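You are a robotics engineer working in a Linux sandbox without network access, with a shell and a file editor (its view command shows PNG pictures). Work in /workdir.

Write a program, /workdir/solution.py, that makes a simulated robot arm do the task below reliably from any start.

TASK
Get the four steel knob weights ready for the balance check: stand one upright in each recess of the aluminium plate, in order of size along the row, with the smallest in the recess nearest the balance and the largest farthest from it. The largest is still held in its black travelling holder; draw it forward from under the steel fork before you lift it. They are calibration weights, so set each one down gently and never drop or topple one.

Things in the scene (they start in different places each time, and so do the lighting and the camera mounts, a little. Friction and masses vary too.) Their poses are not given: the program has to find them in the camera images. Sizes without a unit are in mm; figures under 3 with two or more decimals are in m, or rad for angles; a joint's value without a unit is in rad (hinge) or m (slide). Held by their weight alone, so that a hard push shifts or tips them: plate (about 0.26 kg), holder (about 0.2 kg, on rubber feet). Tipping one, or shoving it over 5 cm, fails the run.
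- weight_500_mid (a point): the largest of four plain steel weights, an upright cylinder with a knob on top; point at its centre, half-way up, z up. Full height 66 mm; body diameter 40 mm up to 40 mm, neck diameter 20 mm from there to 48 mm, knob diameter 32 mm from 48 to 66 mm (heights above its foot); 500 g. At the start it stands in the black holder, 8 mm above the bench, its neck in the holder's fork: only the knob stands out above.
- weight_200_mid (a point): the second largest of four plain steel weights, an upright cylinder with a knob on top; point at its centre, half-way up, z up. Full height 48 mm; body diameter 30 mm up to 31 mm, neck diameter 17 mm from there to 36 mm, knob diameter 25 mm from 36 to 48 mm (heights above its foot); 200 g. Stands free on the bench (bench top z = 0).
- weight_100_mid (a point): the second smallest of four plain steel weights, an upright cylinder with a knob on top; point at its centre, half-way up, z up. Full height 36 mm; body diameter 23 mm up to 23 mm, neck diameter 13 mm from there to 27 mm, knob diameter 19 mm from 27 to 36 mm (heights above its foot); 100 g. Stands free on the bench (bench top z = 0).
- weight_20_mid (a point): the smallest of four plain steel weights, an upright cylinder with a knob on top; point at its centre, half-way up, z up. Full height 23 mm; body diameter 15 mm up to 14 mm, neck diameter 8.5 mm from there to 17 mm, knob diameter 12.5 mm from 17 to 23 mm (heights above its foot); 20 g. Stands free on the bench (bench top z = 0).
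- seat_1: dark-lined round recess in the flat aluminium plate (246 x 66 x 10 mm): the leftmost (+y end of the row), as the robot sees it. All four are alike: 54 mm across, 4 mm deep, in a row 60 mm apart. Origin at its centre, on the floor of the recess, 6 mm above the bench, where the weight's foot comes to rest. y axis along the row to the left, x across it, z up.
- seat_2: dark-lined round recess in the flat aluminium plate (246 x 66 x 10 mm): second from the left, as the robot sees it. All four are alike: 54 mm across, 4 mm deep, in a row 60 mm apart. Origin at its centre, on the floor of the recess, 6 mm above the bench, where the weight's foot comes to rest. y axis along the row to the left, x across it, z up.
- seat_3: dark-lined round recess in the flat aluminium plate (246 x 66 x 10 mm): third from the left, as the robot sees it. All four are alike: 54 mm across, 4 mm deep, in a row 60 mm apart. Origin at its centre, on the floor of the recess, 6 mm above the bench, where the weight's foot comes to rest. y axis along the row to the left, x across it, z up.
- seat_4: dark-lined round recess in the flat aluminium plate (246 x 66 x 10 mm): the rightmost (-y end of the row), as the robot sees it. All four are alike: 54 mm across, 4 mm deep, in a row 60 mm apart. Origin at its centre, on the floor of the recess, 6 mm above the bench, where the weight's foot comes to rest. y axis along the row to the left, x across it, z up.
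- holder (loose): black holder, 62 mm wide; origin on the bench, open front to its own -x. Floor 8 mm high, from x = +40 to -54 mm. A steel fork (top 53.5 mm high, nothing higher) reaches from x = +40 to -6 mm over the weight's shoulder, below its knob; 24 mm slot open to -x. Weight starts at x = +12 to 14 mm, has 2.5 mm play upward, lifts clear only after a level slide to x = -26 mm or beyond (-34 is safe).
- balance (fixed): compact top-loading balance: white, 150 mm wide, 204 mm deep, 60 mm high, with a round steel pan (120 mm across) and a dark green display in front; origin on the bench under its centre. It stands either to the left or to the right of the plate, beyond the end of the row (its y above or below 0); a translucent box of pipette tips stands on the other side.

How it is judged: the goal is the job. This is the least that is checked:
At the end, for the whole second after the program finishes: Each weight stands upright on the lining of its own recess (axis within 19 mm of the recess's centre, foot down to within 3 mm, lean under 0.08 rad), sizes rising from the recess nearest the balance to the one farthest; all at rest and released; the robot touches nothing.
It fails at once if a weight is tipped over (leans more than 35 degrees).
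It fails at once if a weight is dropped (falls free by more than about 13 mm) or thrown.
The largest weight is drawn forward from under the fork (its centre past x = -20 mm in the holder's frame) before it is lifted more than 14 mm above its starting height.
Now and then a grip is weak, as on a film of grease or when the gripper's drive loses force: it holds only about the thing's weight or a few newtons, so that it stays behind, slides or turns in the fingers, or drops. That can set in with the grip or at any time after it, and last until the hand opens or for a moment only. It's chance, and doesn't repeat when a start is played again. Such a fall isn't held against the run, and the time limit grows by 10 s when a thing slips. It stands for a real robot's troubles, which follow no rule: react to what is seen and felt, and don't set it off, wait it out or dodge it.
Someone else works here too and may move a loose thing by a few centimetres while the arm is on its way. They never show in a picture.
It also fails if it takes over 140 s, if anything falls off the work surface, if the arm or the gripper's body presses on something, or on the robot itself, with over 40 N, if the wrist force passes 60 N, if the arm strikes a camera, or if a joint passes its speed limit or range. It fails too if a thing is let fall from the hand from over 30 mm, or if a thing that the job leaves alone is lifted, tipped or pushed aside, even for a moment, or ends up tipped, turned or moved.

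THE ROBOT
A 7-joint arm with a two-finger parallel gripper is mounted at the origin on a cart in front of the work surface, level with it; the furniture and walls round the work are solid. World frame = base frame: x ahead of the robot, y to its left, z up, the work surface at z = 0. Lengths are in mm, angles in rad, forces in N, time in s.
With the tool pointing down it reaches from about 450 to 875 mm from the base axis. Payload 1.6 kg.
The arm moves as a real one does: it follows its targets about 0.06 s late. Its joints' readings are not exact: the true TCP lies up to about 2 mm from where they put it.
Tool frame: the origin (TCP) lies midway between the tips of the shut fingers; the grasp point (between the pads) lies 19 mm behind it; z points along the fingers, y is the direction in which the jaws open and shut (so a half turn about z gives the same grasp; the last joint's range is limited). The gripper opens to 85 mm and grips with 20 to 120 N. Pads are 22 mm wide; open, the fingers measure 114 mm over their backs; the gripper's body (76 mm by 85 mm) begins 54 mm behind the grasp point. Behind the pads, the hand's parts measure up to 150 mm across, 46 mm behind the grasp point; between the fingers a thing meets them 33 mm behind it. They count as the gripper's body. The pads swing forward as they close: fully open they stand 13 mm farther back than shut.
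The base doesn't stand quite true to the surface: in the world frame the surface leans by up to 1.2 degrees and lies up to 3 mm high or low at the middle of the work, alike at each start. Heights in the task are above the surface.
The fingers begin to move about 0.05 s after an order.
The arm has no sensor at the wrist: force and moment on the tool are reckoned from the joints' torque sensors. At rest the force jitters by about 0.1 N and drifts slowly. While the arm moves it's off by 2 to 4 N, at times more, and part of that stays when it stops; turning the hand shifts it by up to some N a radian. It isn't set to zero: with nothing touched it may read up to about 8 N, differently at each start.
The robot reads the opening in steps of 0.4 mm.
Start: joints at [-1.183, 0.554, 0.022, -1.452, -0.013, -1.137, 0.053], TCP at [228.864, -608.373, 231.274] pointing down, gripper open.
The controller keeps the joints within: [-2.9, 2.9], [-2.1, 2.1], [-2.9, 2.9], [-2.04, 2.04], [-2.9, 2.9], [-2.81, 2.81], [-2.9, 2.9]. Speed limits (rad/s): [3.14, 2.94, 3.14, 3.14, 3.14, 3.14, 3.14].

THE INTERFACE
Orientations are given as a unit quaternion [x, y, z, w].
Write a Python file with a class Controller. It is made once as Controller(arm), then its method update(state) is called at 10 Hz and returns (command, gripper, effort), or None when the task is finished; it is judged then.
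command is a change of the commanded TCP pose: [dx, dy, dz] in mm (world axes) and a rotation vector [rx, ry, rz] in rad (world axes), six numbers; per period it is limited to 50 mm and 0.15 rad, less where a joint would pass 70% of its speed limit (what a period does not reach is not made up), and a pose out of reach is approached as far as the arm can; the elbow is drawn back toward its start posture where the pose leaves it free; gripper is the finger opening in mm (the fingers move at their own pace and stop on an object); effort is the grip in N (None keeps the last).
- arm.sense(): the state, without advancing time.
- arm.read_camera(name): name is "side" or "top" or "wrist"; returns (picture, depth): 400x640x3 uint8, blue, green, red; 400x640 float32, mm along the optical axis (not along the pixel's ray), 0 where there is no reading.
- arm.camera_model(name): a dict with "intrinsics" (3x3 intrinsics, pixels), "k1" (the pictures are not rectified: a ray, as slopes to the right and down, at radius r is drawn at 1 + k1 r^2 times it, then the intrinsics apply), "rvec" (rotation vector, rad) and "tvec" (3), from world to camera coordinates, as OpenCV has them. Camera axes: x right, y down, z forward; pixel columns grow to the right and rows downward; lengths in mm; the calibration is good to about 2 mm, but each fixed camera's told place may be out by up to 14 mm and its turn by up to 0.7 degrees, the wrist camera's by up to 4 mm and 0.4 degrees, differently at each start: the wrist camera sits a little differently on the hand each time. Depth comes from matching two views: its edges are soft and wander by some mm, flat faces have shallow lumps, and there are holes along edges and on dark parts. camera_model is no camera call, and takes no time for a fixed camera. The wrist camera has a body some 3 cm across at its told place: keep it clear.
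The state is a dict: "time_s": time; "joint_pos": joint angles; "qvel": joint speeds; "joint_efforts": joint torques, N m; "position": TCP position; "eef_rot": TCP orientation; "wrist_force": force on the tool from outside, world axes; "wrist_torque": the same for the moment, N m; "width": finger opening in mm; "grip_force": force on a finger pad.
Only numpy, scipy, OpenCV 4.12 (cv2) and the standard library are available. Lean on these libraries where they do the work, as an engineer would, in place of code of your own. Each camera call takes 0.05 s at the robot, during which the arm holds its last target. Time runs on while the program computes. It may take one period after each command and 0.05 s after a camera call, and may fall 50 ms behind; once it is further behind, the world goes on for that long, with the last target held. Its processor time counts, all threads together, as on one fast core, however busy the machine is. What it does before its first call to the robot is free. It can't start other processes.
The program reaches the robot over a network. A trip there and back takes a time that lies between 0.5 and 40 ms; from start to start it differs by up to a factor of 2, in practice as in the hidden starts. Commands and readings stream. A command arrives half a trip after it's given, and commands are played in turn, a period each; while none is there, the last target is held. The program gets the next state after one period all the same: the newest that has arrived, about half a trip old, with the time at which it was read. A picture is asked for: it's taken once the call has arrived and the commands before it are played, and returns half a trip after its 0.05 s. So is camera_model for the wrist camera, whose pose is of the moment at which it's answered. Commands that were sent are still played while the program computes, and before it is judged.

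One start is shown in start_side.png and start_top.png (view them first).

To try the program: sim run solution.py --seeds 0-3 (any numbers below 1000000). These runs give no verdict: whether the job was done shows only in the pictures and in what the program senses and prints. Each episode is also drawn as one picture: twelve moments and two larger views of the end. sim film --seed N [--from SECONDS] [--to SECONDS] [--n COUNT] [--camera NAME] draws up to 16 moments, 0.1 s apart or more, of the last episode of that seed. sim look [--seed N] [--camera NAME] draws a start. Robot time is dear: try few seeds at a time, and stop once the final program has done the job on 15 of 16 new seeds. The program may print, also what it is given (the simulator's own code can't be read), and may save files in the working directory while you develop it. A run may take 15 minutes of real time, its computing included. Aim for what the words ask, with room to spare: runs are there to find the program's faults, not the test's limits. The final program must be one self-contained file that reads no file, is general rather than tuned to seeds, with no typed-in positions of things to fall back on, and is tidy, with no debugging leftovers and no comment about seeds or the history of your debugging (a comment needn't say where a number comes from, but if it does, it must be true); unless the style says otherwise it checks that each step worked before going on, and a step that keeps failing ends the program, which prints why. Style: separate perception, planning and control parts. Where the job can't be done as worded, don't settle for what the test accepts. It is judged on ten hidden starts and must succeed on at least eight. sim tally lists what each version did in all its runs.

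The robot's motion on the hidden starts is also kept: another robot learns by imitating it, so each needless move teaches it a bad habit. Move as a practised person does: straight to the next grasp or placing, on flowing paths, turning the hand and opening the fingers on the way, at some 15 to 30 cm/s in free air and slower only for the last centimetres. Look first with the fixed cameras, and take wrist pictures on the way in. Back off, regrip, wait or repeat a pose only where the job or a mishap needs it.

```bash
cd /workdir; ls -la; sim --help; nproc; python3 -c "import scipy,numpy,cv2;print(scipy.__version__,numpy.__version__,cv2.__version__)"
```

View /workdir/start_side.png

View /workdir/start_top.png

```text
total 792
drwxr-xr-x  3 agent agent   4096 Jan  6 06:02 .
drwxr-xr-x 23 root  root    4096 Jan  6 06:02 ..
drwxr-xr-x  2 agent agent   4096 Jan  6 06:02 pics
-rw-r--r--  1 agent agent 396088 Jan  1  1970 start_side.png
-rw-r--r--  1 agent agent 399538 Jan  1  1970 start_top.png
usage: sim [-h] {run,look,film,tally} ...

positional arguments:
  {run,look,film,tally}

options:
  -h, --help            show this help message and exit
4
1.16.1 2.3.5 4.12.0
```

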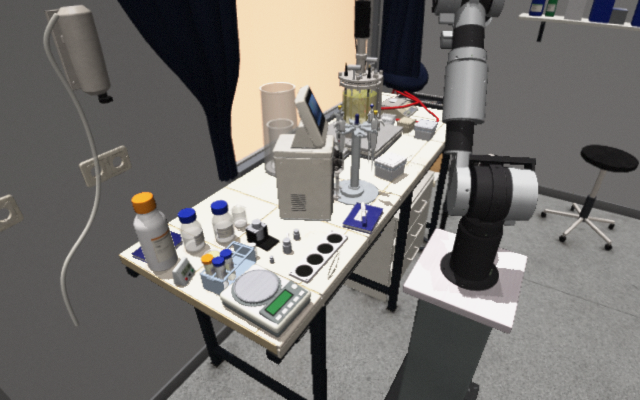

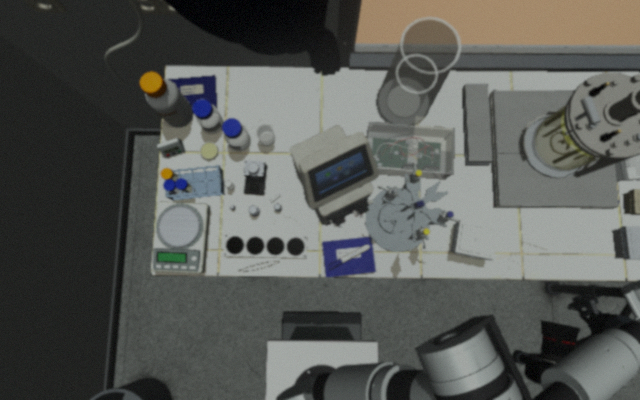

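```bash
cd /workdir; for c in run look film tally; do sim $c --help; done; ls pics; for s in 1 2 3; do sim look --seed $s; done; sim look --seed 1 --camera wrist; ls pics
```

```text
usage: sim run [-h] [--seeds SEEDS] [--film] program

positional arguments:
  program

options:
  -h, --help     show this help message and exit
  --seeds SEEDS
  --film
usage: sim look [-h] [--seed SEED] [--camera CAMERA]

options:
  -h, --help       show this help message and exit
  --seed SEED
  --camera CAMERA
usage: sim film [-h] [--seed SEED] [--from START] [--to STOP] [--n N]
                [--camera CAMERA]

options:
  -h, --help       show this help message and exit
  --seed SEED
  --from START
  --to STOP
  --n N
  --camera CAMERA
usage: sim tally [-h] [program]

positional arguments:
  program

options:
  -h, --help  show this help message and exit
picture: /workdir/pics/look_1.png
picture: /workdir/pics/look_2.png
picture: /workdir/pics/look_3.png
picture: /workdir/pics/look_4.png
look_1.png
look_2.png
look_3.png
look_4.png
```

View /workdir/pics/look_1.png

View /workdir/pics/look_2.png

View /workdir/pics/look_3.png

View /workdir/pics/look_4.png

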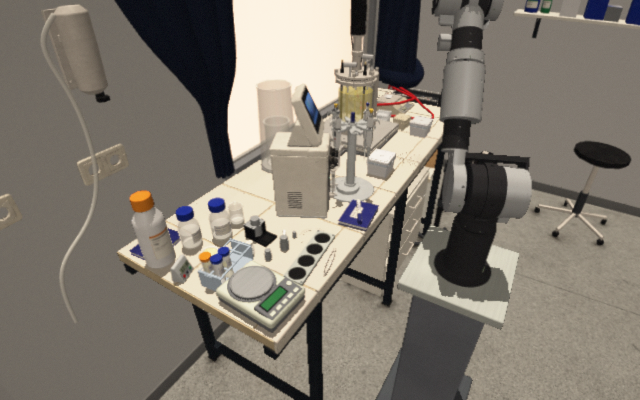

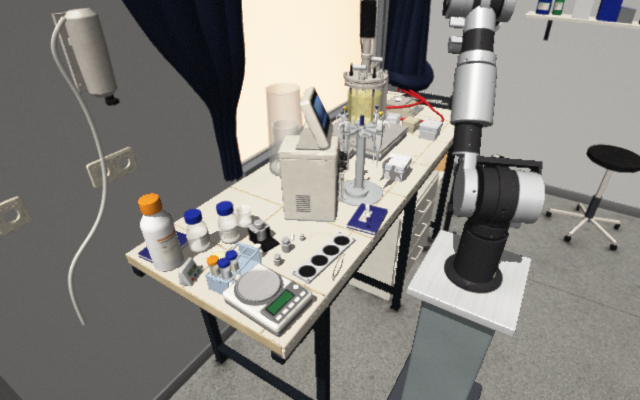

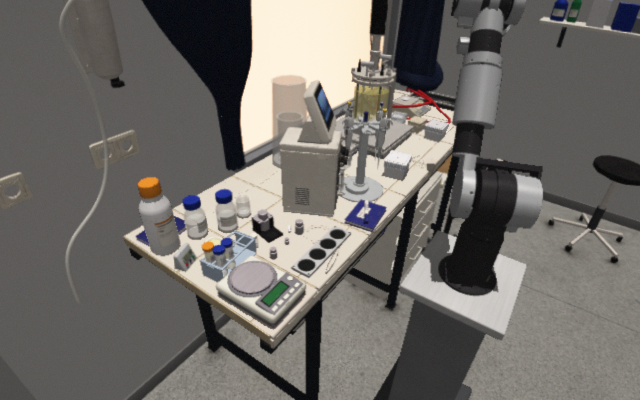

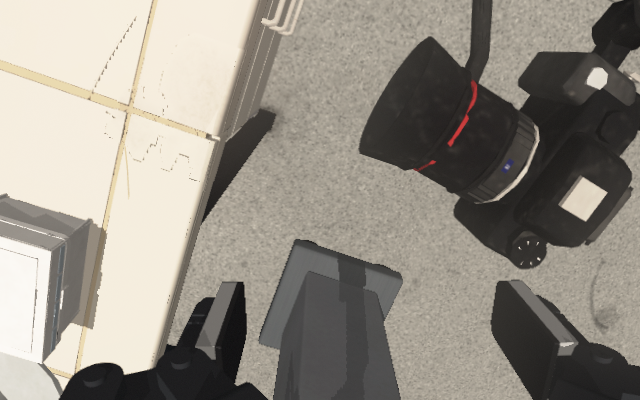

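```bash
cd /workdir; mkdir -p data dev; cat > dev/grab.py <<'E'
import numpy as np, pickle, os, time
class Controller:
    def __init__(s, arm):
        s.arm=arm
    def update(s, st):
        d={'state':st}
        for n in ('top','side','wrist'):
            d[n]=(s.arm.read_camera(n), s.arm.camera_model(n))
        k=len([f for f in os.listdir('/workdir/data') if f.startswith('g')])
        pickle.dump(d,open('/workdir/data/g%d_%d.pkl'%(k,os.getpid()),'wb'))
        print(k,os.getpid(),st)
        for n in ('top','side','wrist'): print(n,d[n][1])
        return None
E
sim run dev/grab.py --seeds 0-5; ls data pics
```

```text
seed 0: ran (1.55 s)
  peaks (forces smoothed over 0.04 s; joint_speed as a share of its limit): {'wrist_N': 0.02, 'joint_speed': 0.0}
  printed:
    3 942 {'time_s': 0.0, 'joint_pos': array([-1.18285421,  0.55370418,  0.02249207, -1.45251745, -0.01292776,
           -1.13661234,  0.05283422]), 'qvel': array([-2.90265381e-03, -1.26299328e-03, -2.68558582e-03,  5.04714946e-05,
            1.56136275e-03,  3.77767728e-03,  3.34969211e-05]), 'joint_efforts': array([ -1.41752989, -49.66505697,  -3.4029307 ,  15.46761323,
            -1.38354268,   0.62585866,   0.14979652]), 'position': array([ 228.70898476, -607.90531634,  230.87849807]), 'eef_rot': array([ 8.22238003e-01, -5.69143535e-01, -4.38841831e-04, -3.32048380e-04]), 'wrist_force': array([ 2.20813945,  3.03919215, -5.01378824]), 'wrist_torque': array([ 0.50135753, -0.13769974,  0.13630635]), 'grip_force': 0.0, 'width': 85.43999999999998}
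    top {'intrinsics': array([[455.73918624,   0.        , 321.15449302],
           [  0.        , 455.73918624, 196.53312731],
           [  0.        ,   0.        ,   1.        ]]), 'k1': 0.019413691162032884, 'rvec': array([ 2.15300146, -2.15636249,  0.17818384]), 'tvec': array([   6.94285415,  556.53342048, 1291.52179869])}
    side {'intrinsics': array([[369.69663312,   0.        , 319.80960952],
           [  0.        , 369.69663312, 200.66908948],
           [  0.        ,   0.        ,   1.        ]]), 'k1': -0.06435242903018663, 'rvec': array([ 0.71039499, -2.44899885,  1.34344956]), 'tvec': array([ 437.1838014 ,  200.43999215, 1105.59238773])}
    wrist {'intrinsics': array([[431.22072385,   0.        , 315.83440271],
           [  0.        , 431.22072385, 197.43270578],
           [  0.        ,   0.        ,   1.        ]]), 'k1': -0.06586687797798972, 'rvec': array([-0.54483584,  3.00038902,  0.47076897]), 'tvec': array([ 20.56222217, 578.65536659, 578.82601216])}
seed 1: ran (1.52 s)
  peaks (forces smoothed over 0.04 s; joint_speed as a share of its limit): {'wrist_N': 0.02, 'joint_speed': 0.0}
  printed:
    0 945 {'time_s': 0.0, 'joint_pos': array([-1.18283214,  0.5537244 ,  0.0224613 , -1.45253941, -0.01292153,
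           -1.13655398,  0.05279061]), 'qvel': array([-0.00246474, -0.00015085,  0.00302786,  0.00264115,  0.00193727,
            0.00150456,  0.00089145]), 'joint_efforts': array([ 1.55472390e+00, -4.75298496e+01, -1.18767161e+00,  1.19848631e+01,
           -3.13981622e-01, -4.89463128e-01,  3.18315824e-03]), 'position': array([ 228.70918553, -607.90950833,  230.85841789]), 'eef_rot': array([ 8.22248571e-01, -5.69128276e-01, -4.34716790e-04, -3.23698516e-04]), 'wrist_force': array([ 0.11971561, -3.75639348, -1.31605094]), 'wrist_torque': array([ 0.01582362, -0.00214296, -0.00596466]), 'grip_force': 0.0, 'width': 85.43999999999998}
    top {'intrinsics': array([[455.73918624,   0.        , 321.15449302],
           [  0.        , 455.73918624, 196.53312731],
           [  0.        ,   0.        ,   1.        ]]), 'k1': 0.019413691162032884, 'rvec': array([ 2.14744473, -2.18593858,  0.15168812]), 'tvec': array([   8.19712189,  514.0640912 , 1295.00644152])}
    side {'intrinsics': array([[369.69663312,   0.        , 319.80960952],
           [  0.        , 369.69663312, 200.66908948],
           [  0.        ,   0.        ,   1.        ]]), 'k1': -0.06435242903018663, 'rvec': array([ 0.69548977, -2.47770069,  1.33892912]), 'tvec': array([ 432.44136696,  204.85120215, 1126.19683934])}
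    wrist {'intrinsics': array([[431.22072385,   0.        , 315.83440271],
           [  0.        , 431.22072385, 197.43270578],
           [  0.        ,   0.        ,   1.        ]]), 'k1': -0.06586687797798972, 'rvec': array([-0.54483665,  3.00038875,  0.47076884]), 'tvec': array([ 20.56069381, 578.65588039, 578.82369996])}
seed 2: ran (1.54 s)
  peaks (forces smoothed over 0.04 s; joint_speed as a share of its limit): {'wrist_N': 0.02, 'joint_speed': 0.0}
  printed:
    2 944 {'time_s': 0.0, 'joint_pos': array([-1.18280244,  0.55372516,  0.02247549, -1.45251951, -0.01294553,
           -1.13653628,  0.05280531]), 'qvel': array([ 1.95880058e-03,  1.04398896e-03,  1.58919207e-03, -2.13273357e-03,
            1.56759008e-03, -2.34594083e-05, -3.42462809e-05]), 'joint_efforts': array([ 9.81215530e-01, -4.92313124e+01, -1.78908316e+00,  1.40484584e+01,
           -9.26798436e-01, -1.48954241e-01,  4.90739211e-02]), 'position': array([ 228.73523913, -607.91770548,  230.86569542]), 'eef_rot': array([ 8.22259092e-01, -5.69113093e-01, -4.22748384e-04, -3.07835646e-04]), 'wrist_force': array([-0.17586869, -0.72513372, -4.53131192]), 'wrist_torque': array([ 0.11488701, -0.34041177,  0.04888906]), 'grip_force': 0.0, 'width': 85.43999999999998}
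    top {'intrinsics': array([[455.73918624,   0.        , 321.15449302],
           [  0.        , 455.73918624, 196.53312731],
           [  0.        ,   0.        ,   1.        ]]), 'k1': 0.019413691162032884, 'rvec': array([ 2.11848913, -2.18251125,  0.1684692 ]), 'tvec': array([  12.15731029,  543.75170512, 1320.90147319])}
    side {'intrinsics': array([[369.69663312,   0.        , 319.80960952],
           [  0.        , 369.69663312, 200.66908948],
           [  0.        ,   0.        ,   1.        ]]), 'k1': -0.06435242903018663, 'rvec': array([ 0.70720346, -2.443549  ,  1.31842537]), 'tvec': array([ 481.67817969,  208.41467092, 1102.41188243])}
    wrist {'intrinsics': array([[431.22072385,   0.        , 315.83440271],
           [  0.        , 431.22072385, 197.43270578],
           [  0.        ,   0.        ,   1.        ]]), 'k1': -0.06586687797798972, 'rvec': array([-0.54483575,  3.00038889,  0.47076893]), 'tvec': array([ 20.56179845, 578.66044474, 578.82086225])}
seed 3: ran (1.52 s)
  peaks (forces smoothed over 0.04 s; joint_speed as a share of its limit): {'wrist_N': 0.02, 'joint_speed': 0.0}
  printed:
    1 943 {'time_s': 0.0, 'joint_pos': array([-1.18282384,  0.55372119,  0.02245345, -1.45252201, -0.01289183,
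           -1.13656561,  0.05281227]), 'qvel': array([ 0.00039563,  0.00163502, -0.00079643, -0.00143548,  0.00011673,
           -0.00259068, -0.00042477]), 'joint_efforts': array([ -0.4619837 , -45.3617545 ,  -2.39740286,  11.959303  ,
            -0.72131364,  -0.11111021,   0.08578661]), 'position': array([ 228.71904179, -607.90947048,  230.8662704 ]), 'eef_rot': array([ 8.22239252e-01, -5.69141742e-01, -4.24998572e-04, -3.30992934e-04]), 'wrist_force': array([1.69568972, 0.5643541 , 1.27398209]), 'wrist_torque': array([-0.01762973, -0.11743153,  0.06932072]), 'grip_force': 0.0, 'width': 85.43999999999998}
    top {'intrinsics': array([[455.73918624,   0.        , 321.15449302],
           [  0.        , 455.73918624, 196.53312731],
           [  0.        ,   0.        ,   1.        ]]), 'k1': 0.019413691162032884, 'rvec': array([ 2.15157981, -2.17503226,  0.15986058]), 'tvec': array([  -6.87414148,  535.23261574, 1320.99818783])}
    side {'intrinsics': array([[369.69663312,   0.        , 319.80960952],
           [  0.        , 369.69663312, 200.66908948],
           [  0.        ,   0.        ,   1.        ]]), 'k1': -0.06435242903018663, 'rvec': array([ 0.79170543, -2.43817936,  1.34610087]), 'tvec': array([ 445.37770288,  231.91938741, 1113.81338029])}
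    wrist {'intrinsics': array([[431.22072385,   0.        , 315.83440271],
           [  0.        , 431.22072385, 197.43270578],
           [  0.        ,   0.        ,   1.        ]]), 'k1': -0.06586687797798972, 'rvec': array([-0.54483665,  3.00038875,  0.47076884]), 'tvec': array([ 20.56213325, 578.65662802, 578.82499694])}
seed 4: ran (1.57 s)
  peaks (forces smoothed over 0.04 s; joint_speed as a share of its limit): {'wrist_N': 0.02, 'joint_speed': 0.0}
  printed:
    4 974 {'time_s': 0.0, 'joint_pos': array([-1.18282694,  0.55372533,  0.02246926, -1.45250432, -0.01291692,
           -1.13656711,  0.05276439]), 'qvel': array([-0.00077383, -0.00135259, -0.00158028,  0.00075674,  0.00126528,
           -0.00136844, -0.00043254]), 'joint_efforts': array([  3.73251066, -46.98156795,   1.11135757,  13.4190455 ,
             0.73576823,   0.23938562,   0.19735034]), 'position': array([ 228.72295021, -607.91851208,  230.87047659]), 'eef_rot': array([ 8.22258774e-01, -5.69113544e-01, -4.23572722e-04, -3.21639172e-04]), 'wrist_force': array([-4.86794265, -0.92673097, -1.17381777]), 'wrist_torque': array([-0.17316703,  0.67989105,  0.20918367]), 'grip_force': 0.0, 'width': 85.43999999999998}
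    top {'intrinsics': array([[455.73918624,   0.        , 321.15449302],
           [  0.        , 455.73918624, 196.53312731],
           [  0.        ,   0.        ,   1.        ]]), 'k1': 0.019413691162032884, 'rvec': array([ 2.11585176, -2.19392974,  0.18528011]), 'tvec': array([   6.66440323,  550.21966506, 1273.81630944])}
    side {'intrinsics': array([[369.69663312,   0.        , 319.80960952],
           [  0.        , 369.69663312, 200.66908948],
           [  0.        ,   0.        ,   1.        ]]), 'k1': -0.06435242903018663, 'rvec': array([ 0.7712287 , -2.44314911,  1.35389031]), 'tvec': array([ 440.9689006 ,  240.09250205, 1115.80360044])}
    wrist {'intrinsics': array([[431.22072385,   0.        , 315.83440271],
           [  0.        , 431.22072385, 197.43270578],
           [  0.        ,   0.        ,   1.        ]]), 'k1': -0.06586687797798972, 'rvec': array([-0.54483583,  3.00038887,  0.47076899]), 'tvec': array([ 20.55974054, 578.65463028, 578.82343953])}
seed 5: ran (1.52 s)
  peaks (forces smoothed over 0.04 s; joint_speed as a share of its limit): {'wrist_N': 0.02, 'joint_speed': 0.0}
  printed:
    5 977 {'time_s': 0.0, 'joint_pos': array([-1.18282218,  0.55370194,  0.02246352, -1.45255566, -0.01291273,
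           -1.13659483,  0.0527577 ]), 'qvel': array([-1.37682906e-03, -2.67731165e-03,  7.05197288e-04,  3.78821437e-06,
            1.43674443e-03, -4.54553185e-03, -2.16880573e-03]), 'joint_efforts': array([  1.85329541, -46.11471127,  -0.6294005 ,  10.7824561 ,
            -0.05401186,  -1.53676014,  -0.41216244]), 'position': array([ 228.71101599, -607.88802306,  230.86638812]), 'eef_rot': array([ 8.22260299e-01, -5.69111314e-01, -4.47162702e-04, -3.36484963e-04]), 'wrist_force': array([ 0.19425974, -3.39233369, -0.84453185]), 'wrist_torque': array([-1.18331718,  0.04001233, -0.42519497]), 'grip_force': 0.0, 'width': 85.43999999999998}
    top {'intrinsics': array([[455.73918624,   0.        , 321.15449302],
           [  0.        , 455.73918624, 196.53312731],
           [  0.        ,   0.        ,   1.        ]]), 'k1': 0.019413691162032884, 'rvec': array([ 2.12469869, -2.17523718,  0.18963374]), 'tvec': array([   2.73554959,  542.08612754, 1305.48727529])}
    side {'intrinsics': array([[369.69663312,   0.        , 319.80960952],
           [  0.        , 369.69663312, 200.66908948],
           [  0.        ,   0.        ,   1.        ]]), 'k1': -0.06435242903018663, 'rvec': array([ 0.69854867, -2.46657705,  1.31211792]), 'tvec': array([ 459.08693046,  192.042863  , 1101.5617971 ])}
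    wrist {'intrinsics': array([[431.22072385,   0.        , 315.83440271],
           [  0.        , 431.22072385, 197.43270578],
           [  0.        ,   0.        ,   1.        ]]), 'k1': -0.06586687797798972, 'rvec': array([-0.54483665,  3.00038875,  0.47076884]), 'tvec': array([ 20.56272114, 578.66023342, 578.8224298 ])}
6 run
data:
g0_945.pkl
g1_943.pkl
g2_944.pkl
g3_942.pkl
g4_974.pkl
g5_977.pkl

pics:
look_1.png
look_2.png
look_3.png
look_4.png
```

```bash
cd /workdir; cat > dev/common.py <<'E'
import numpy as np, cv2, pickle, glob
from scipy.spatial.transform import Rotation as Ro
def cloud(depth,m):
    K=m['intrinsics'];k1=m['k1']
    v,u=np.mgrid[:400,:640]
    x=(u-K[0,2])/K[0,0];y=(v-K[1,2])/K[1,1]
    xu,yu=x.copy(),y.copy()
    for _ in range(10):
        f=1+k1*(xu*xu+yu*yu);xu=x/f;yu=y/f
    P=np.dstack([xu*depth,yu*depth,depth])
    R=Ro.from_rotvec(m['rvec']).as_matrix()
    return (P-m['tvec'])@R
def proj(P,m):
    R=Ro.from_rotvec(m['rvec']).as_matrix();K=m['intrinsics']
    c=P@R.T+m['tvec'];x=c[...,:2]/c[...,2:];x=x*(1+m['k1']*(x**2).sum(-1,keepdims=True))
    return x*K[0,0]+K[:2,2]
def ortho(img,m,z=0,xr=(380,880),yr=(-200,520),s=1.0):
    X,Y=np.meshgrid(np.arange(xr[1],xr[0],-s),np.arange(yr[1],yr[0],-s),indexing='ij')
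    uv=proj(np.dstack([X,Y,0*X+z]),m).astype(np.float32)
    return cv2.remap(img,uv[...,0],uv[...,1],cv2.INTER_CUBIC)
E
cat > dev/v1.py <<'E'
from common import *
o=[];h=[]
for f in sorted(glob.glob('../data/g*')):
    d=pickle.load(open(f,'rb'))
    for n in ('top','side','wrist'):
        m=d[n][1];R=Ro.from_rotvec(m['rvec']).as_matrix();print(n,-R.T@m['tvec'],R[2])
    st=d['state'];Rt=Ro.from_quat(st['eef_rot']).as_matrix()
    print('cam in tool',Rt.T@(-R.T@m['tvec']-st['position']),'\n',Rt.T@R.T)
    (im,dp),m=d['top'];o.append(ortho(im,m))
    P=cloud(dp,m);z=P[...,2].astype(np.float32);z[dp==0]=-50
    c=cv2.applyColorMap(np.clip((z+20)*2.5,0,255).astype(np.uint8),cv2.COLORMAP_JET);c[dp==0]=0
    h.append(ortho(c,m))
cv2.imwrite('../pics/a.png',np.vstack([np.hstack(o[i:i+2]) for i in (0,2,4)]))
cv2.imwrite('../pics/b.png',np.vstack([np.hstack(h[i:i+2]) for i in (0,2,4)]))
(im,dp),m=d['top'];P=cloud(dp,m);z=P[...,2]
c=cv2.applyColorMap(np.clip((z+20)*.4,0,255).astype(np.uint8),cv2.COLORMAP_JET);c[dp==0]=0
(im2,dp2),m2=d['side'];P2=cloud(dp2,m2)
c2=cv2.applyColorMap(np.clip((P2[...,2]+20)*.4,0,255).astype(np.uint8),cv2.COLORMAP_JET);c2[dp2==0]=0
cv2.imwrite('../pics/c.png',np.vstack([np.hstack([im,c]),np.hstack([im2,c2])]))
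Q=np.vstack([P[dp>0],P2[dp2>0]])
np.set_printoptions(linewidth=250)
ys=np.arange(550,-800,-50);print('    ',' '.join('%4d'%y for y in ys))
for x in range(1000,100,-50):
    print('%4d'%x,' '.join('%4d'%(np.sort(np.r_[[-99]*3,Q[(abs(Q[:,0]-x)<25)&(abs(Q[:,1]-y)<25),2]])[-3]) for y in ys))
E
cd dev; python3 v1.py
```

View /workdir/pics/a.png

View /workdir/pics/b.png

View /workdir/pics/c.png

```text
top [ 353.00445456   24.15817483 1347.65537282] [ 0.12147825 -0.01891986 -0.99241376]
side [-43.76927586 937.27341658 785.42451253] [ 0.42168763 -0.7199224  -0.55126335]
wrist [ 275.53207478 -674.3414532   373.69496376] [-0.10827597  0.2865985  -0.95191261]
cam in tool [  78.51122768  -20.43192053 -142.92091815] 
 [[-5.49388436e-04 -9.52243879e-01 -3.05337997e-01]
 [ 9.99999646e-01 -7.17549543e-04  4.38510501e-04]
 [-6.36664082e-04 -3.05337649e-01  9.52243937e-01]]
top [ 360.92424238   13.43032764 1378.80772284] [ 0.12850108 -0.01925746 -0.99152238]
side [-62.19333866 938.17038973 780.19001214] [ 0.45561176 -0.70454116 -0.54409529]
wrist [ 275.53381286 -674.34198497  373.69596846] [-0.10827597  0.2865985  -0.95191261]
cam in tool [  78.50933785  -20.42998962 -142.91299387] 
 [[-5.16645192e-04 -9.52241557e-01 -3.05345295e-01]
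 [ 9.99999649e-01 -6.93420573e-04  4.70480069e-04]
 [-6.59743383e-04 -3.05344945e-01  9.52241581e-01]]
top [ 346.67420077   13.47960087 1385.72353583] [ 0.14493994 -0.01287125 -0.98935673]
side [-36.51282585 937.08657482 781.85552835] [ 0.45558153 -0.70262007 -0.54659904]
wrist [ 275.53397564 -674.34448894  373.69081731] [-0.1082759   0.28659859 -0.95191259]
cam in tool [  78.50404992  -20.40644899 -142.90677285] 
 [[-5.86883425e-04 -9.52232310e-01 -3.05374006e-01]
 [ 9.99999633e-01 -7.49491257e-04  4.15250083e-04]
 [-6.24289693e-04 -3.05373651e-01  9.52232400e-01]]
top [ 363.23108921   32.0186537  1358.25041486] [ 0.14512245 -0.01947648 -0.98922199]
side [-61.81847343 932.6877912  761.51976663] [ 0.44386724 -0.7156507  -0.53928281]
wrist [ 275.53318666 -674.34129933  373.6972915 ] [-0.10827576  0.28659862 -0.9519126 ]
cam in tool [  78.51240263  -20.4359347  -142.90426404] 
 [[-5.12843969e-04 -9.52248865e-01 -3.05322512e-01]
 [ 9.99999660e-01 -6.85485228e-04  4.58232624e-04]
 [-6.45645568e-04 -3.05322174e-01  9.52248893e-01]]
top [ 356.76521745   21.08136787 1340.77150918] [ 0.14705982 -0.02612893 -0.98878243]
side [-55.11311853 935.80455605 786.35108739] [ 0.44860724 -0.71194093 -0.54026999]
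wrist [ 275.53041108 -674.34077271  373.6950268 ] [-0.1082759   0.28659863 -0.95191258]
cam in tool [  78.5004291   -20.41940307 -142.90709517] 
 [[-5.85754542e-04 -9.52237511e-01 -3.05357789e-01]
 [ 9.99999620e-01 -7.55044281e-04  4.36298574e-04]
 [-6.46018520e-04 -3.05357418e-01  9.52237591e-01]]
top [ 334.02703475   20.39166115 1373.37977234] [ 0.15431986 -0.02255561 -0.98776345]
side [-37.3122254  926.12492348 775.87375759] [ 0.43888443 -0.70441192 -0.55783896]
wrist [ 275.53529157 -674.34425551  373.69241983] [-0.10827597  0.2865985  -0.95191261]
cam in tool [  78.53029607  -20.42240203 -142.91304015] 
 [[-5.90656731e-04 -9.52254542e-01 -3.05304665e-01]
 [ 9.99999619e-01 -7.58913787e-04  4.32429014e-04]
 [-6.43482413e-04 -3.05304294e-01  9.52254627e-01]]
      550  500  450  400  350  300  250  200  150  100   50    0  -50 -100 -150 -200 -250 -300 -350 -400 -450 -500 -550 -600 -650 -700 -750
1000  175  684  711  702  701  126  684  597  516  444  366  309  312  257  380  111  292  251  -99   71   29   33   41   35   40   39   40
 950   40  693  713  709  353  695  641  530   12  361  296  397  206    0    3  358  360  358  -99   48   14   11   -2   -1   20   22   10
 900   98  154  212    7  413  698  612  520  444  386  353  492  422    0  352  358  339  362  354   -4   34   43   48   51   59   64   56
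 850  -99  234  235  205  699  700  633  538  462  436  487  592    1    8  353  357  357  356   28   -5   35   51   52   62   61  303  295
 800  -99  235  235  153  133  698  696  691  670  682  676  597   18   59   64  356  358  341   42   22   34   51   56  349  373  565  372
 750  -99   30   36   24  119  131  131  698  702  681  626  139   84   36   82   80   81   81   81   69   33  214  339  396  625  551  407
 700  -99   41   39   22   17  119  126   16   14   12  265  274  278  170  113   82   84   82   85  250  226   65  394  400  626  584  388
 650  -99    5   95   73   39   46   43   68   41  270  304  391  435  425  109   81  126  241  277  253   29   52  166  341  379  357  356
 600  -99   20  102  101   51   50   28   61   35  267  441  444  444  431  256  328  293   77   89    8   28   71   73   58  351  339  310
 550  -99   41  101   96   43   39   39    9   25    9  444  440  397  346  328  322  297  260   39   21   22  105   80   74   64   61   57
 500  -99   47   49   52   47   29    9    0    8    1  369  356  297  259  284  313  310  327  189  150   65   47   28   15    7   11    9
 450  -99   43   49   51   46   11    5    5   11    8    2  168  213   22  273  327  332  308   75   77   76   59    2   18   11   10    9
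 400  -99   49   53   53   52   17    3    5    7    5    1   25   30   31   20    7    7   34   79   79   76   61   13    9   12    8   10
 350  -99   40   48   49   44   12   -2   -1    0    2    3   31   31   15   13    9    7    3    7    7   16    6  555  554   13    9    8
 300  -99  -99  -99  -99  -99  -99  -99  -99  -99  -99  -99  -99  -99  -99  -99  708  709  -99  -99  -99  -99  536  561  553  183  -99   32
 250  -99  -99  -99  -99  -99  -99  -99  -99  -99  -99  -99  -99  -99  -99  755  757  749  667  -99  634  635  624  587  419  371   82  -66
 200  -99  -99  -99  -99  -99  -99  -99  -99  -99  -99  -99  -99  497  613  751  763  761  705  675  676  653  627  577  494  225  155   43
 150  -99  -99  -99  -99  -99  -99  -99  -99   -4   -2    1  480  564  623  739  762  759  720  688  676  643  343  507  644  167  344  246
```

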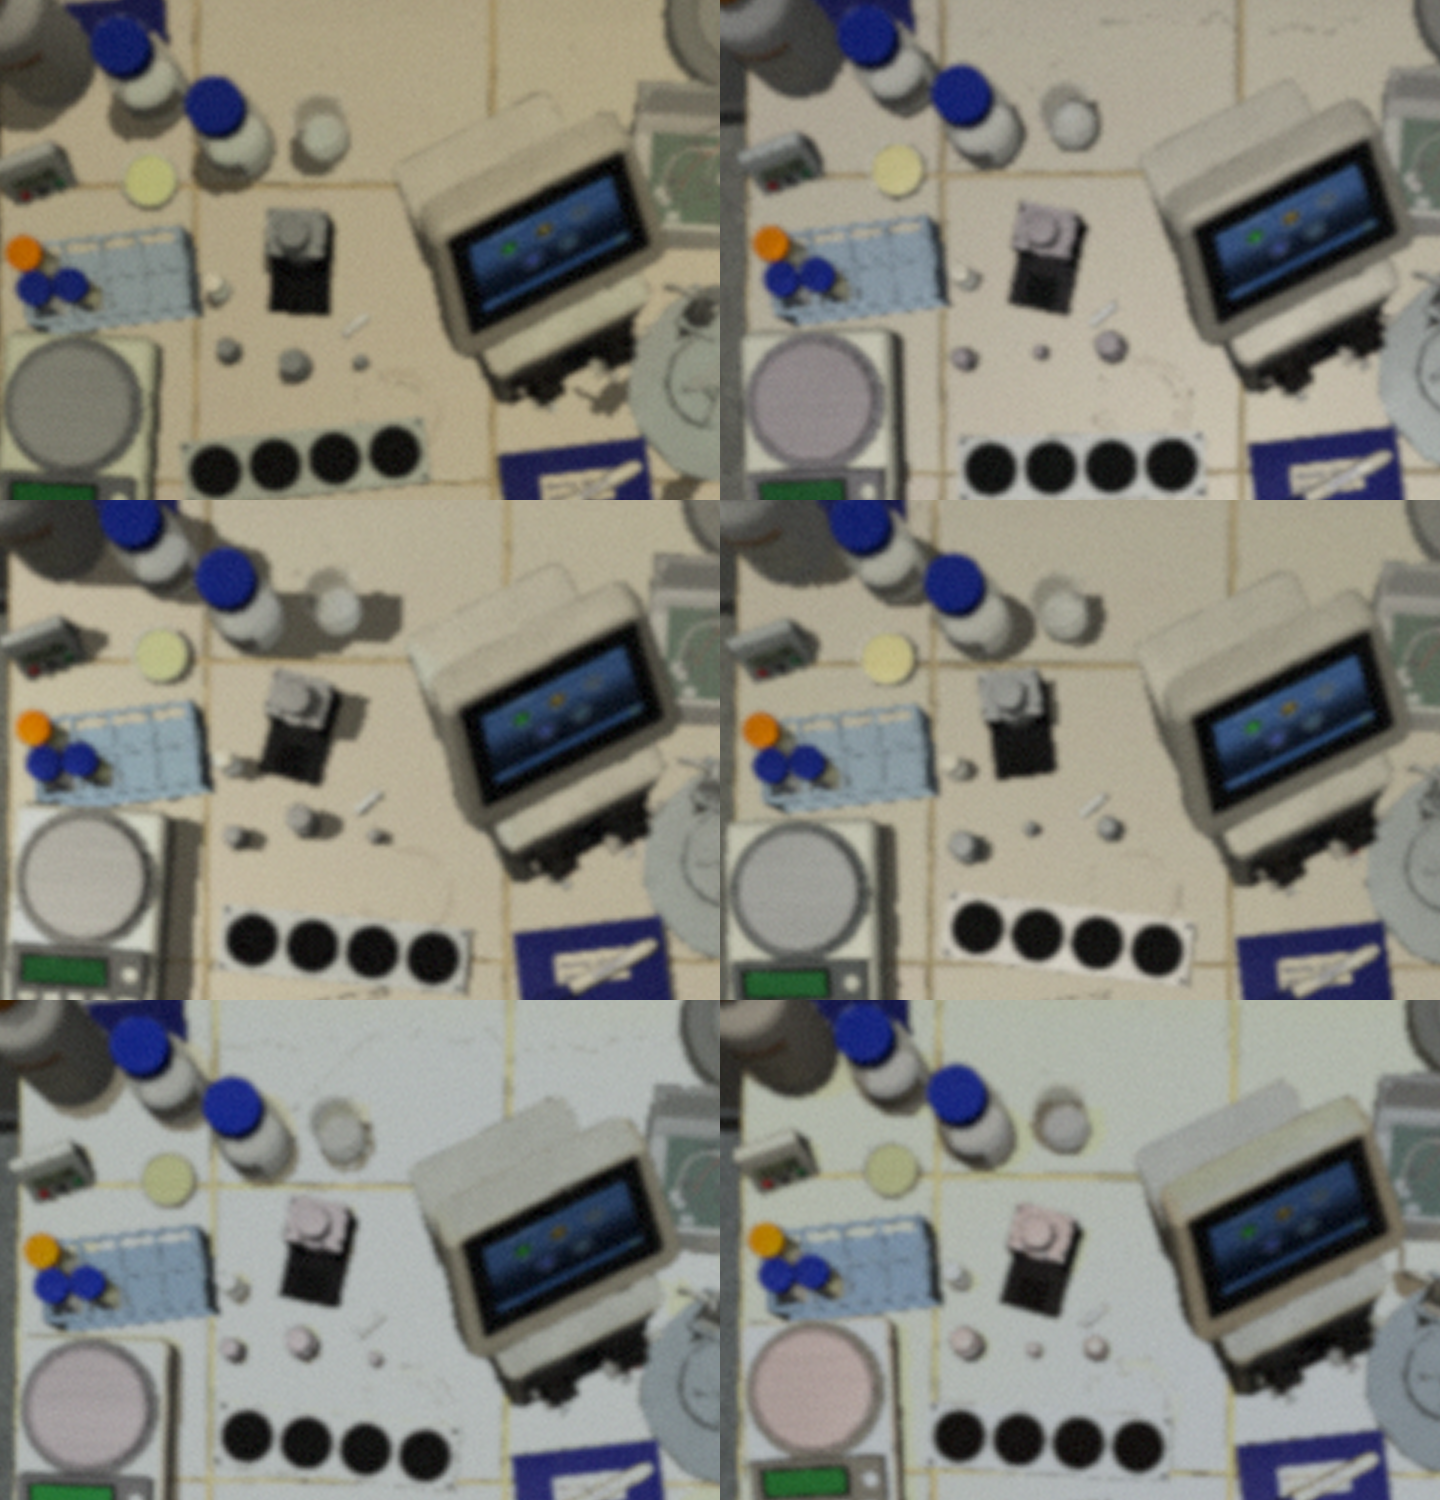

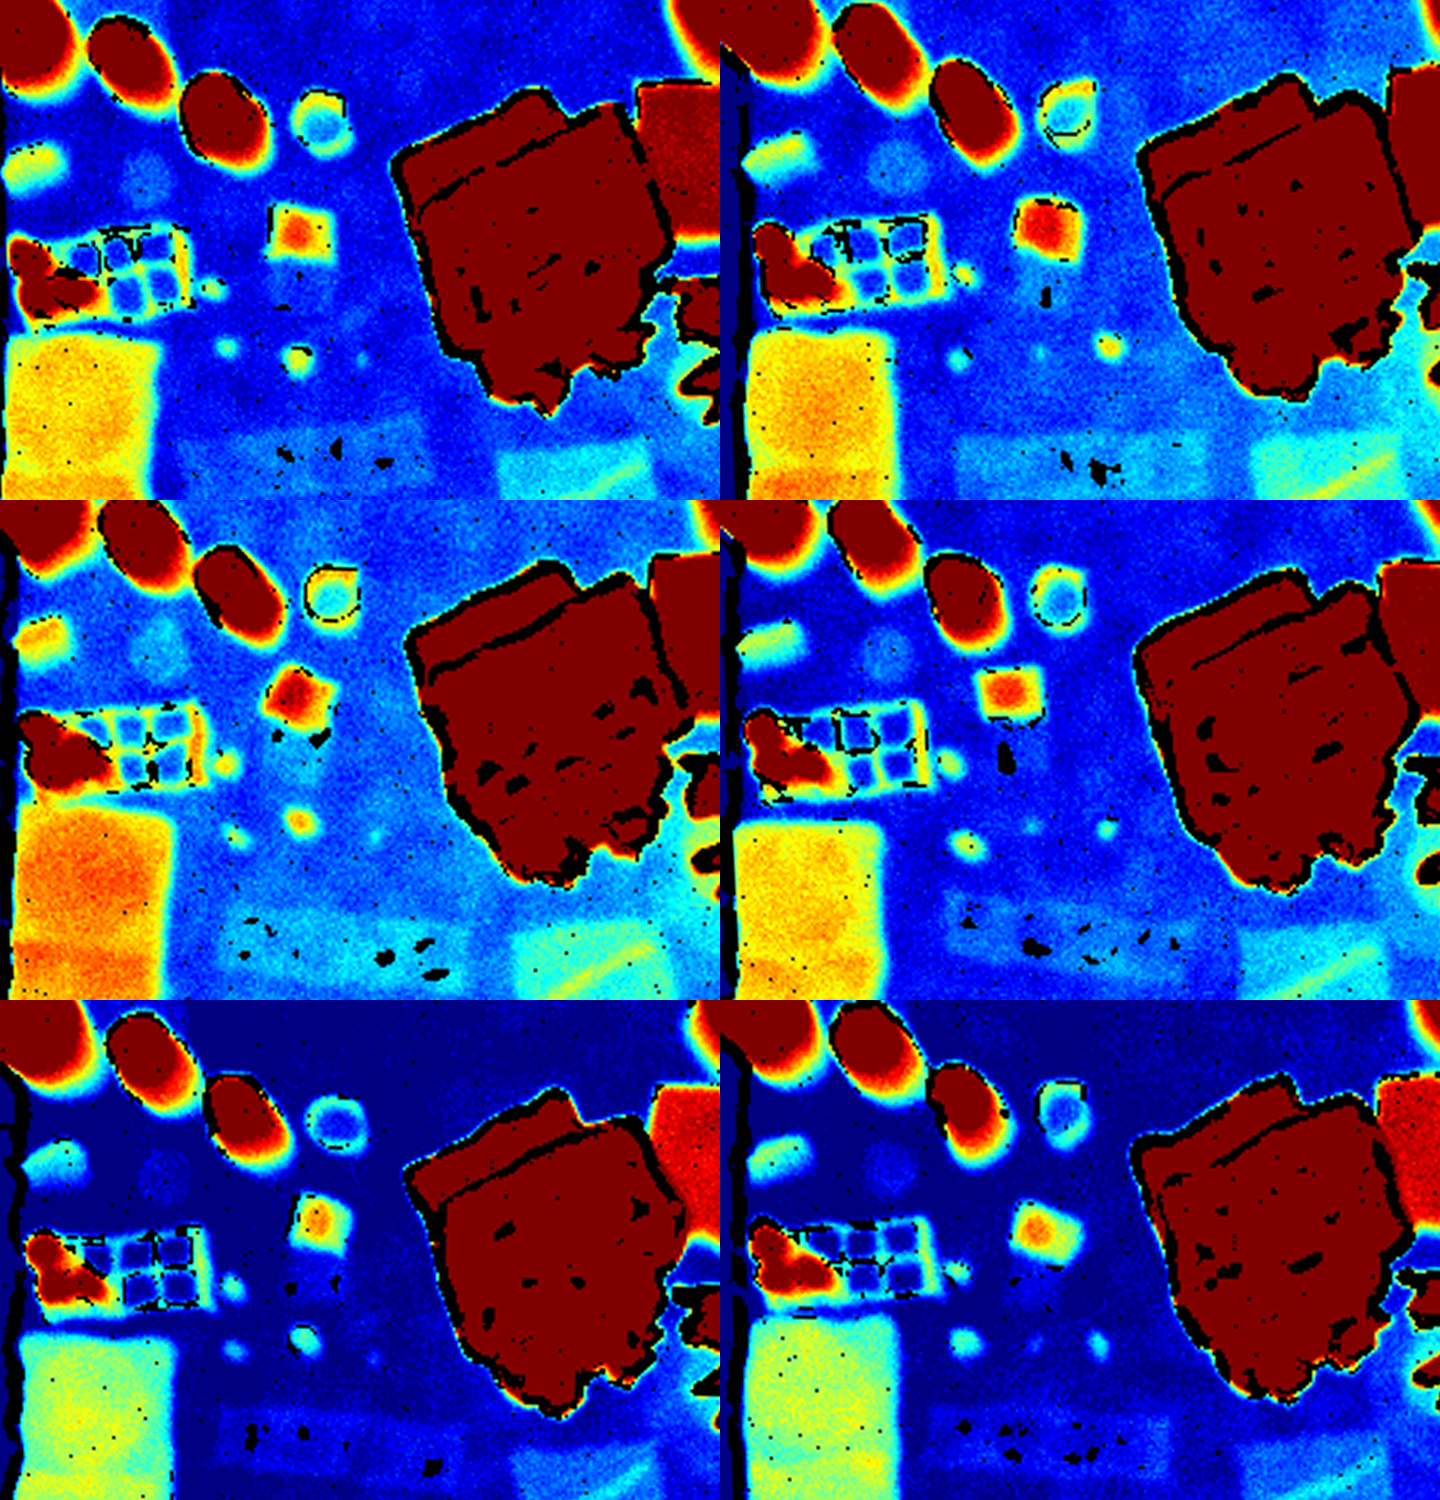

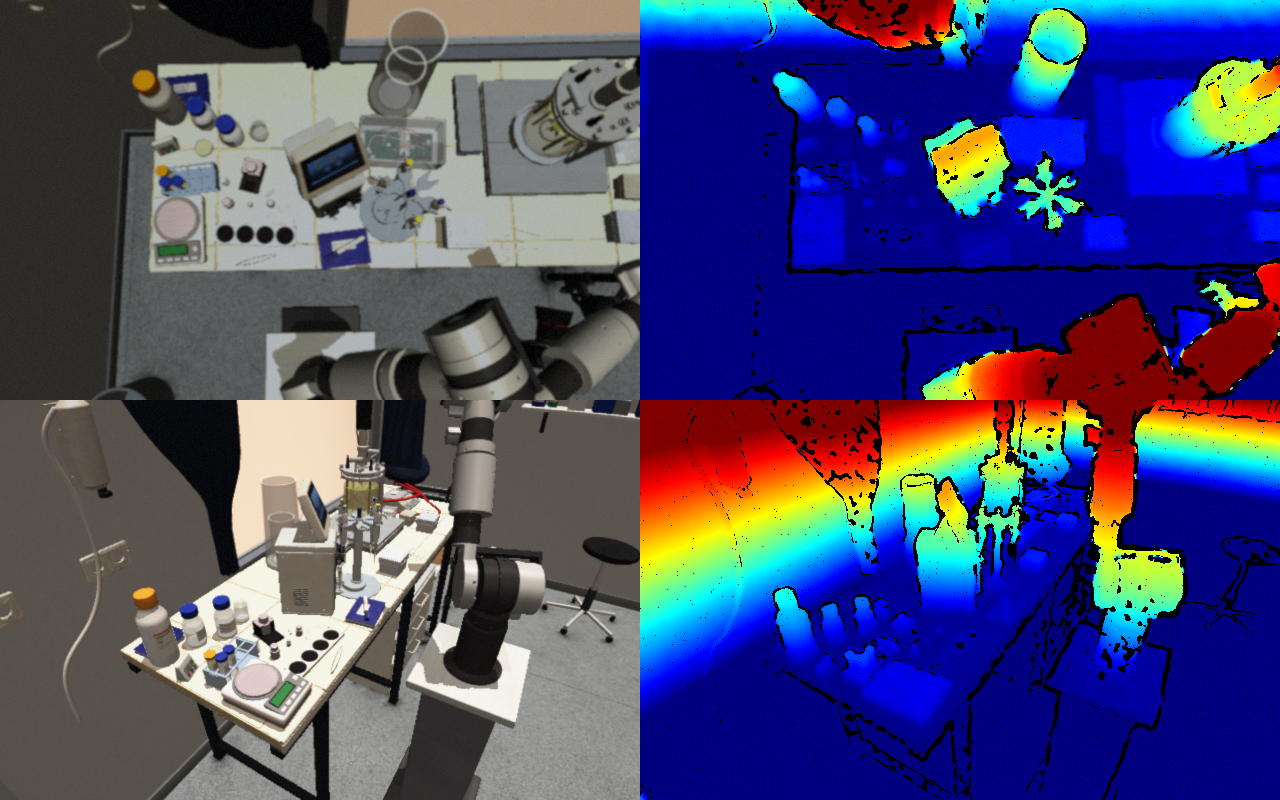

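```bash
cd /workdir; for s in $(seq 10 33); do sim look --seed $s --camera top; done >/dev/null; cat > dev/v2.py <<'E'
from common import *
t=[cv2.imread('../pics/look_%d.png'%i)[90:290,130:500] for i in range(5,29)]
cv2.imwrite('../pics/a.png',np.vstack([np.hstack(t[i:i+4]) for i in range(0,24,4)]))
o=[]
for f in sorted(glob.glob('../data/g*')):
    d=pickle.load(open(f,'rb'));(im,dp),m=d['wrist']
    c=cv2.applyColorMap(np.clip((dp-80)*2.5,0,255).astype(np.uint8),cv2.COLORMAP_JET);c[dp==0]=0
    o.append(np.hstack([im[240:],c[240:]]))
cv2.imwrite('../pics/b.png',np.vstack(o))
E
cd dev; python3 v2.py
```

View /workdir/pics/a.png

View /workdir/pics/b.png

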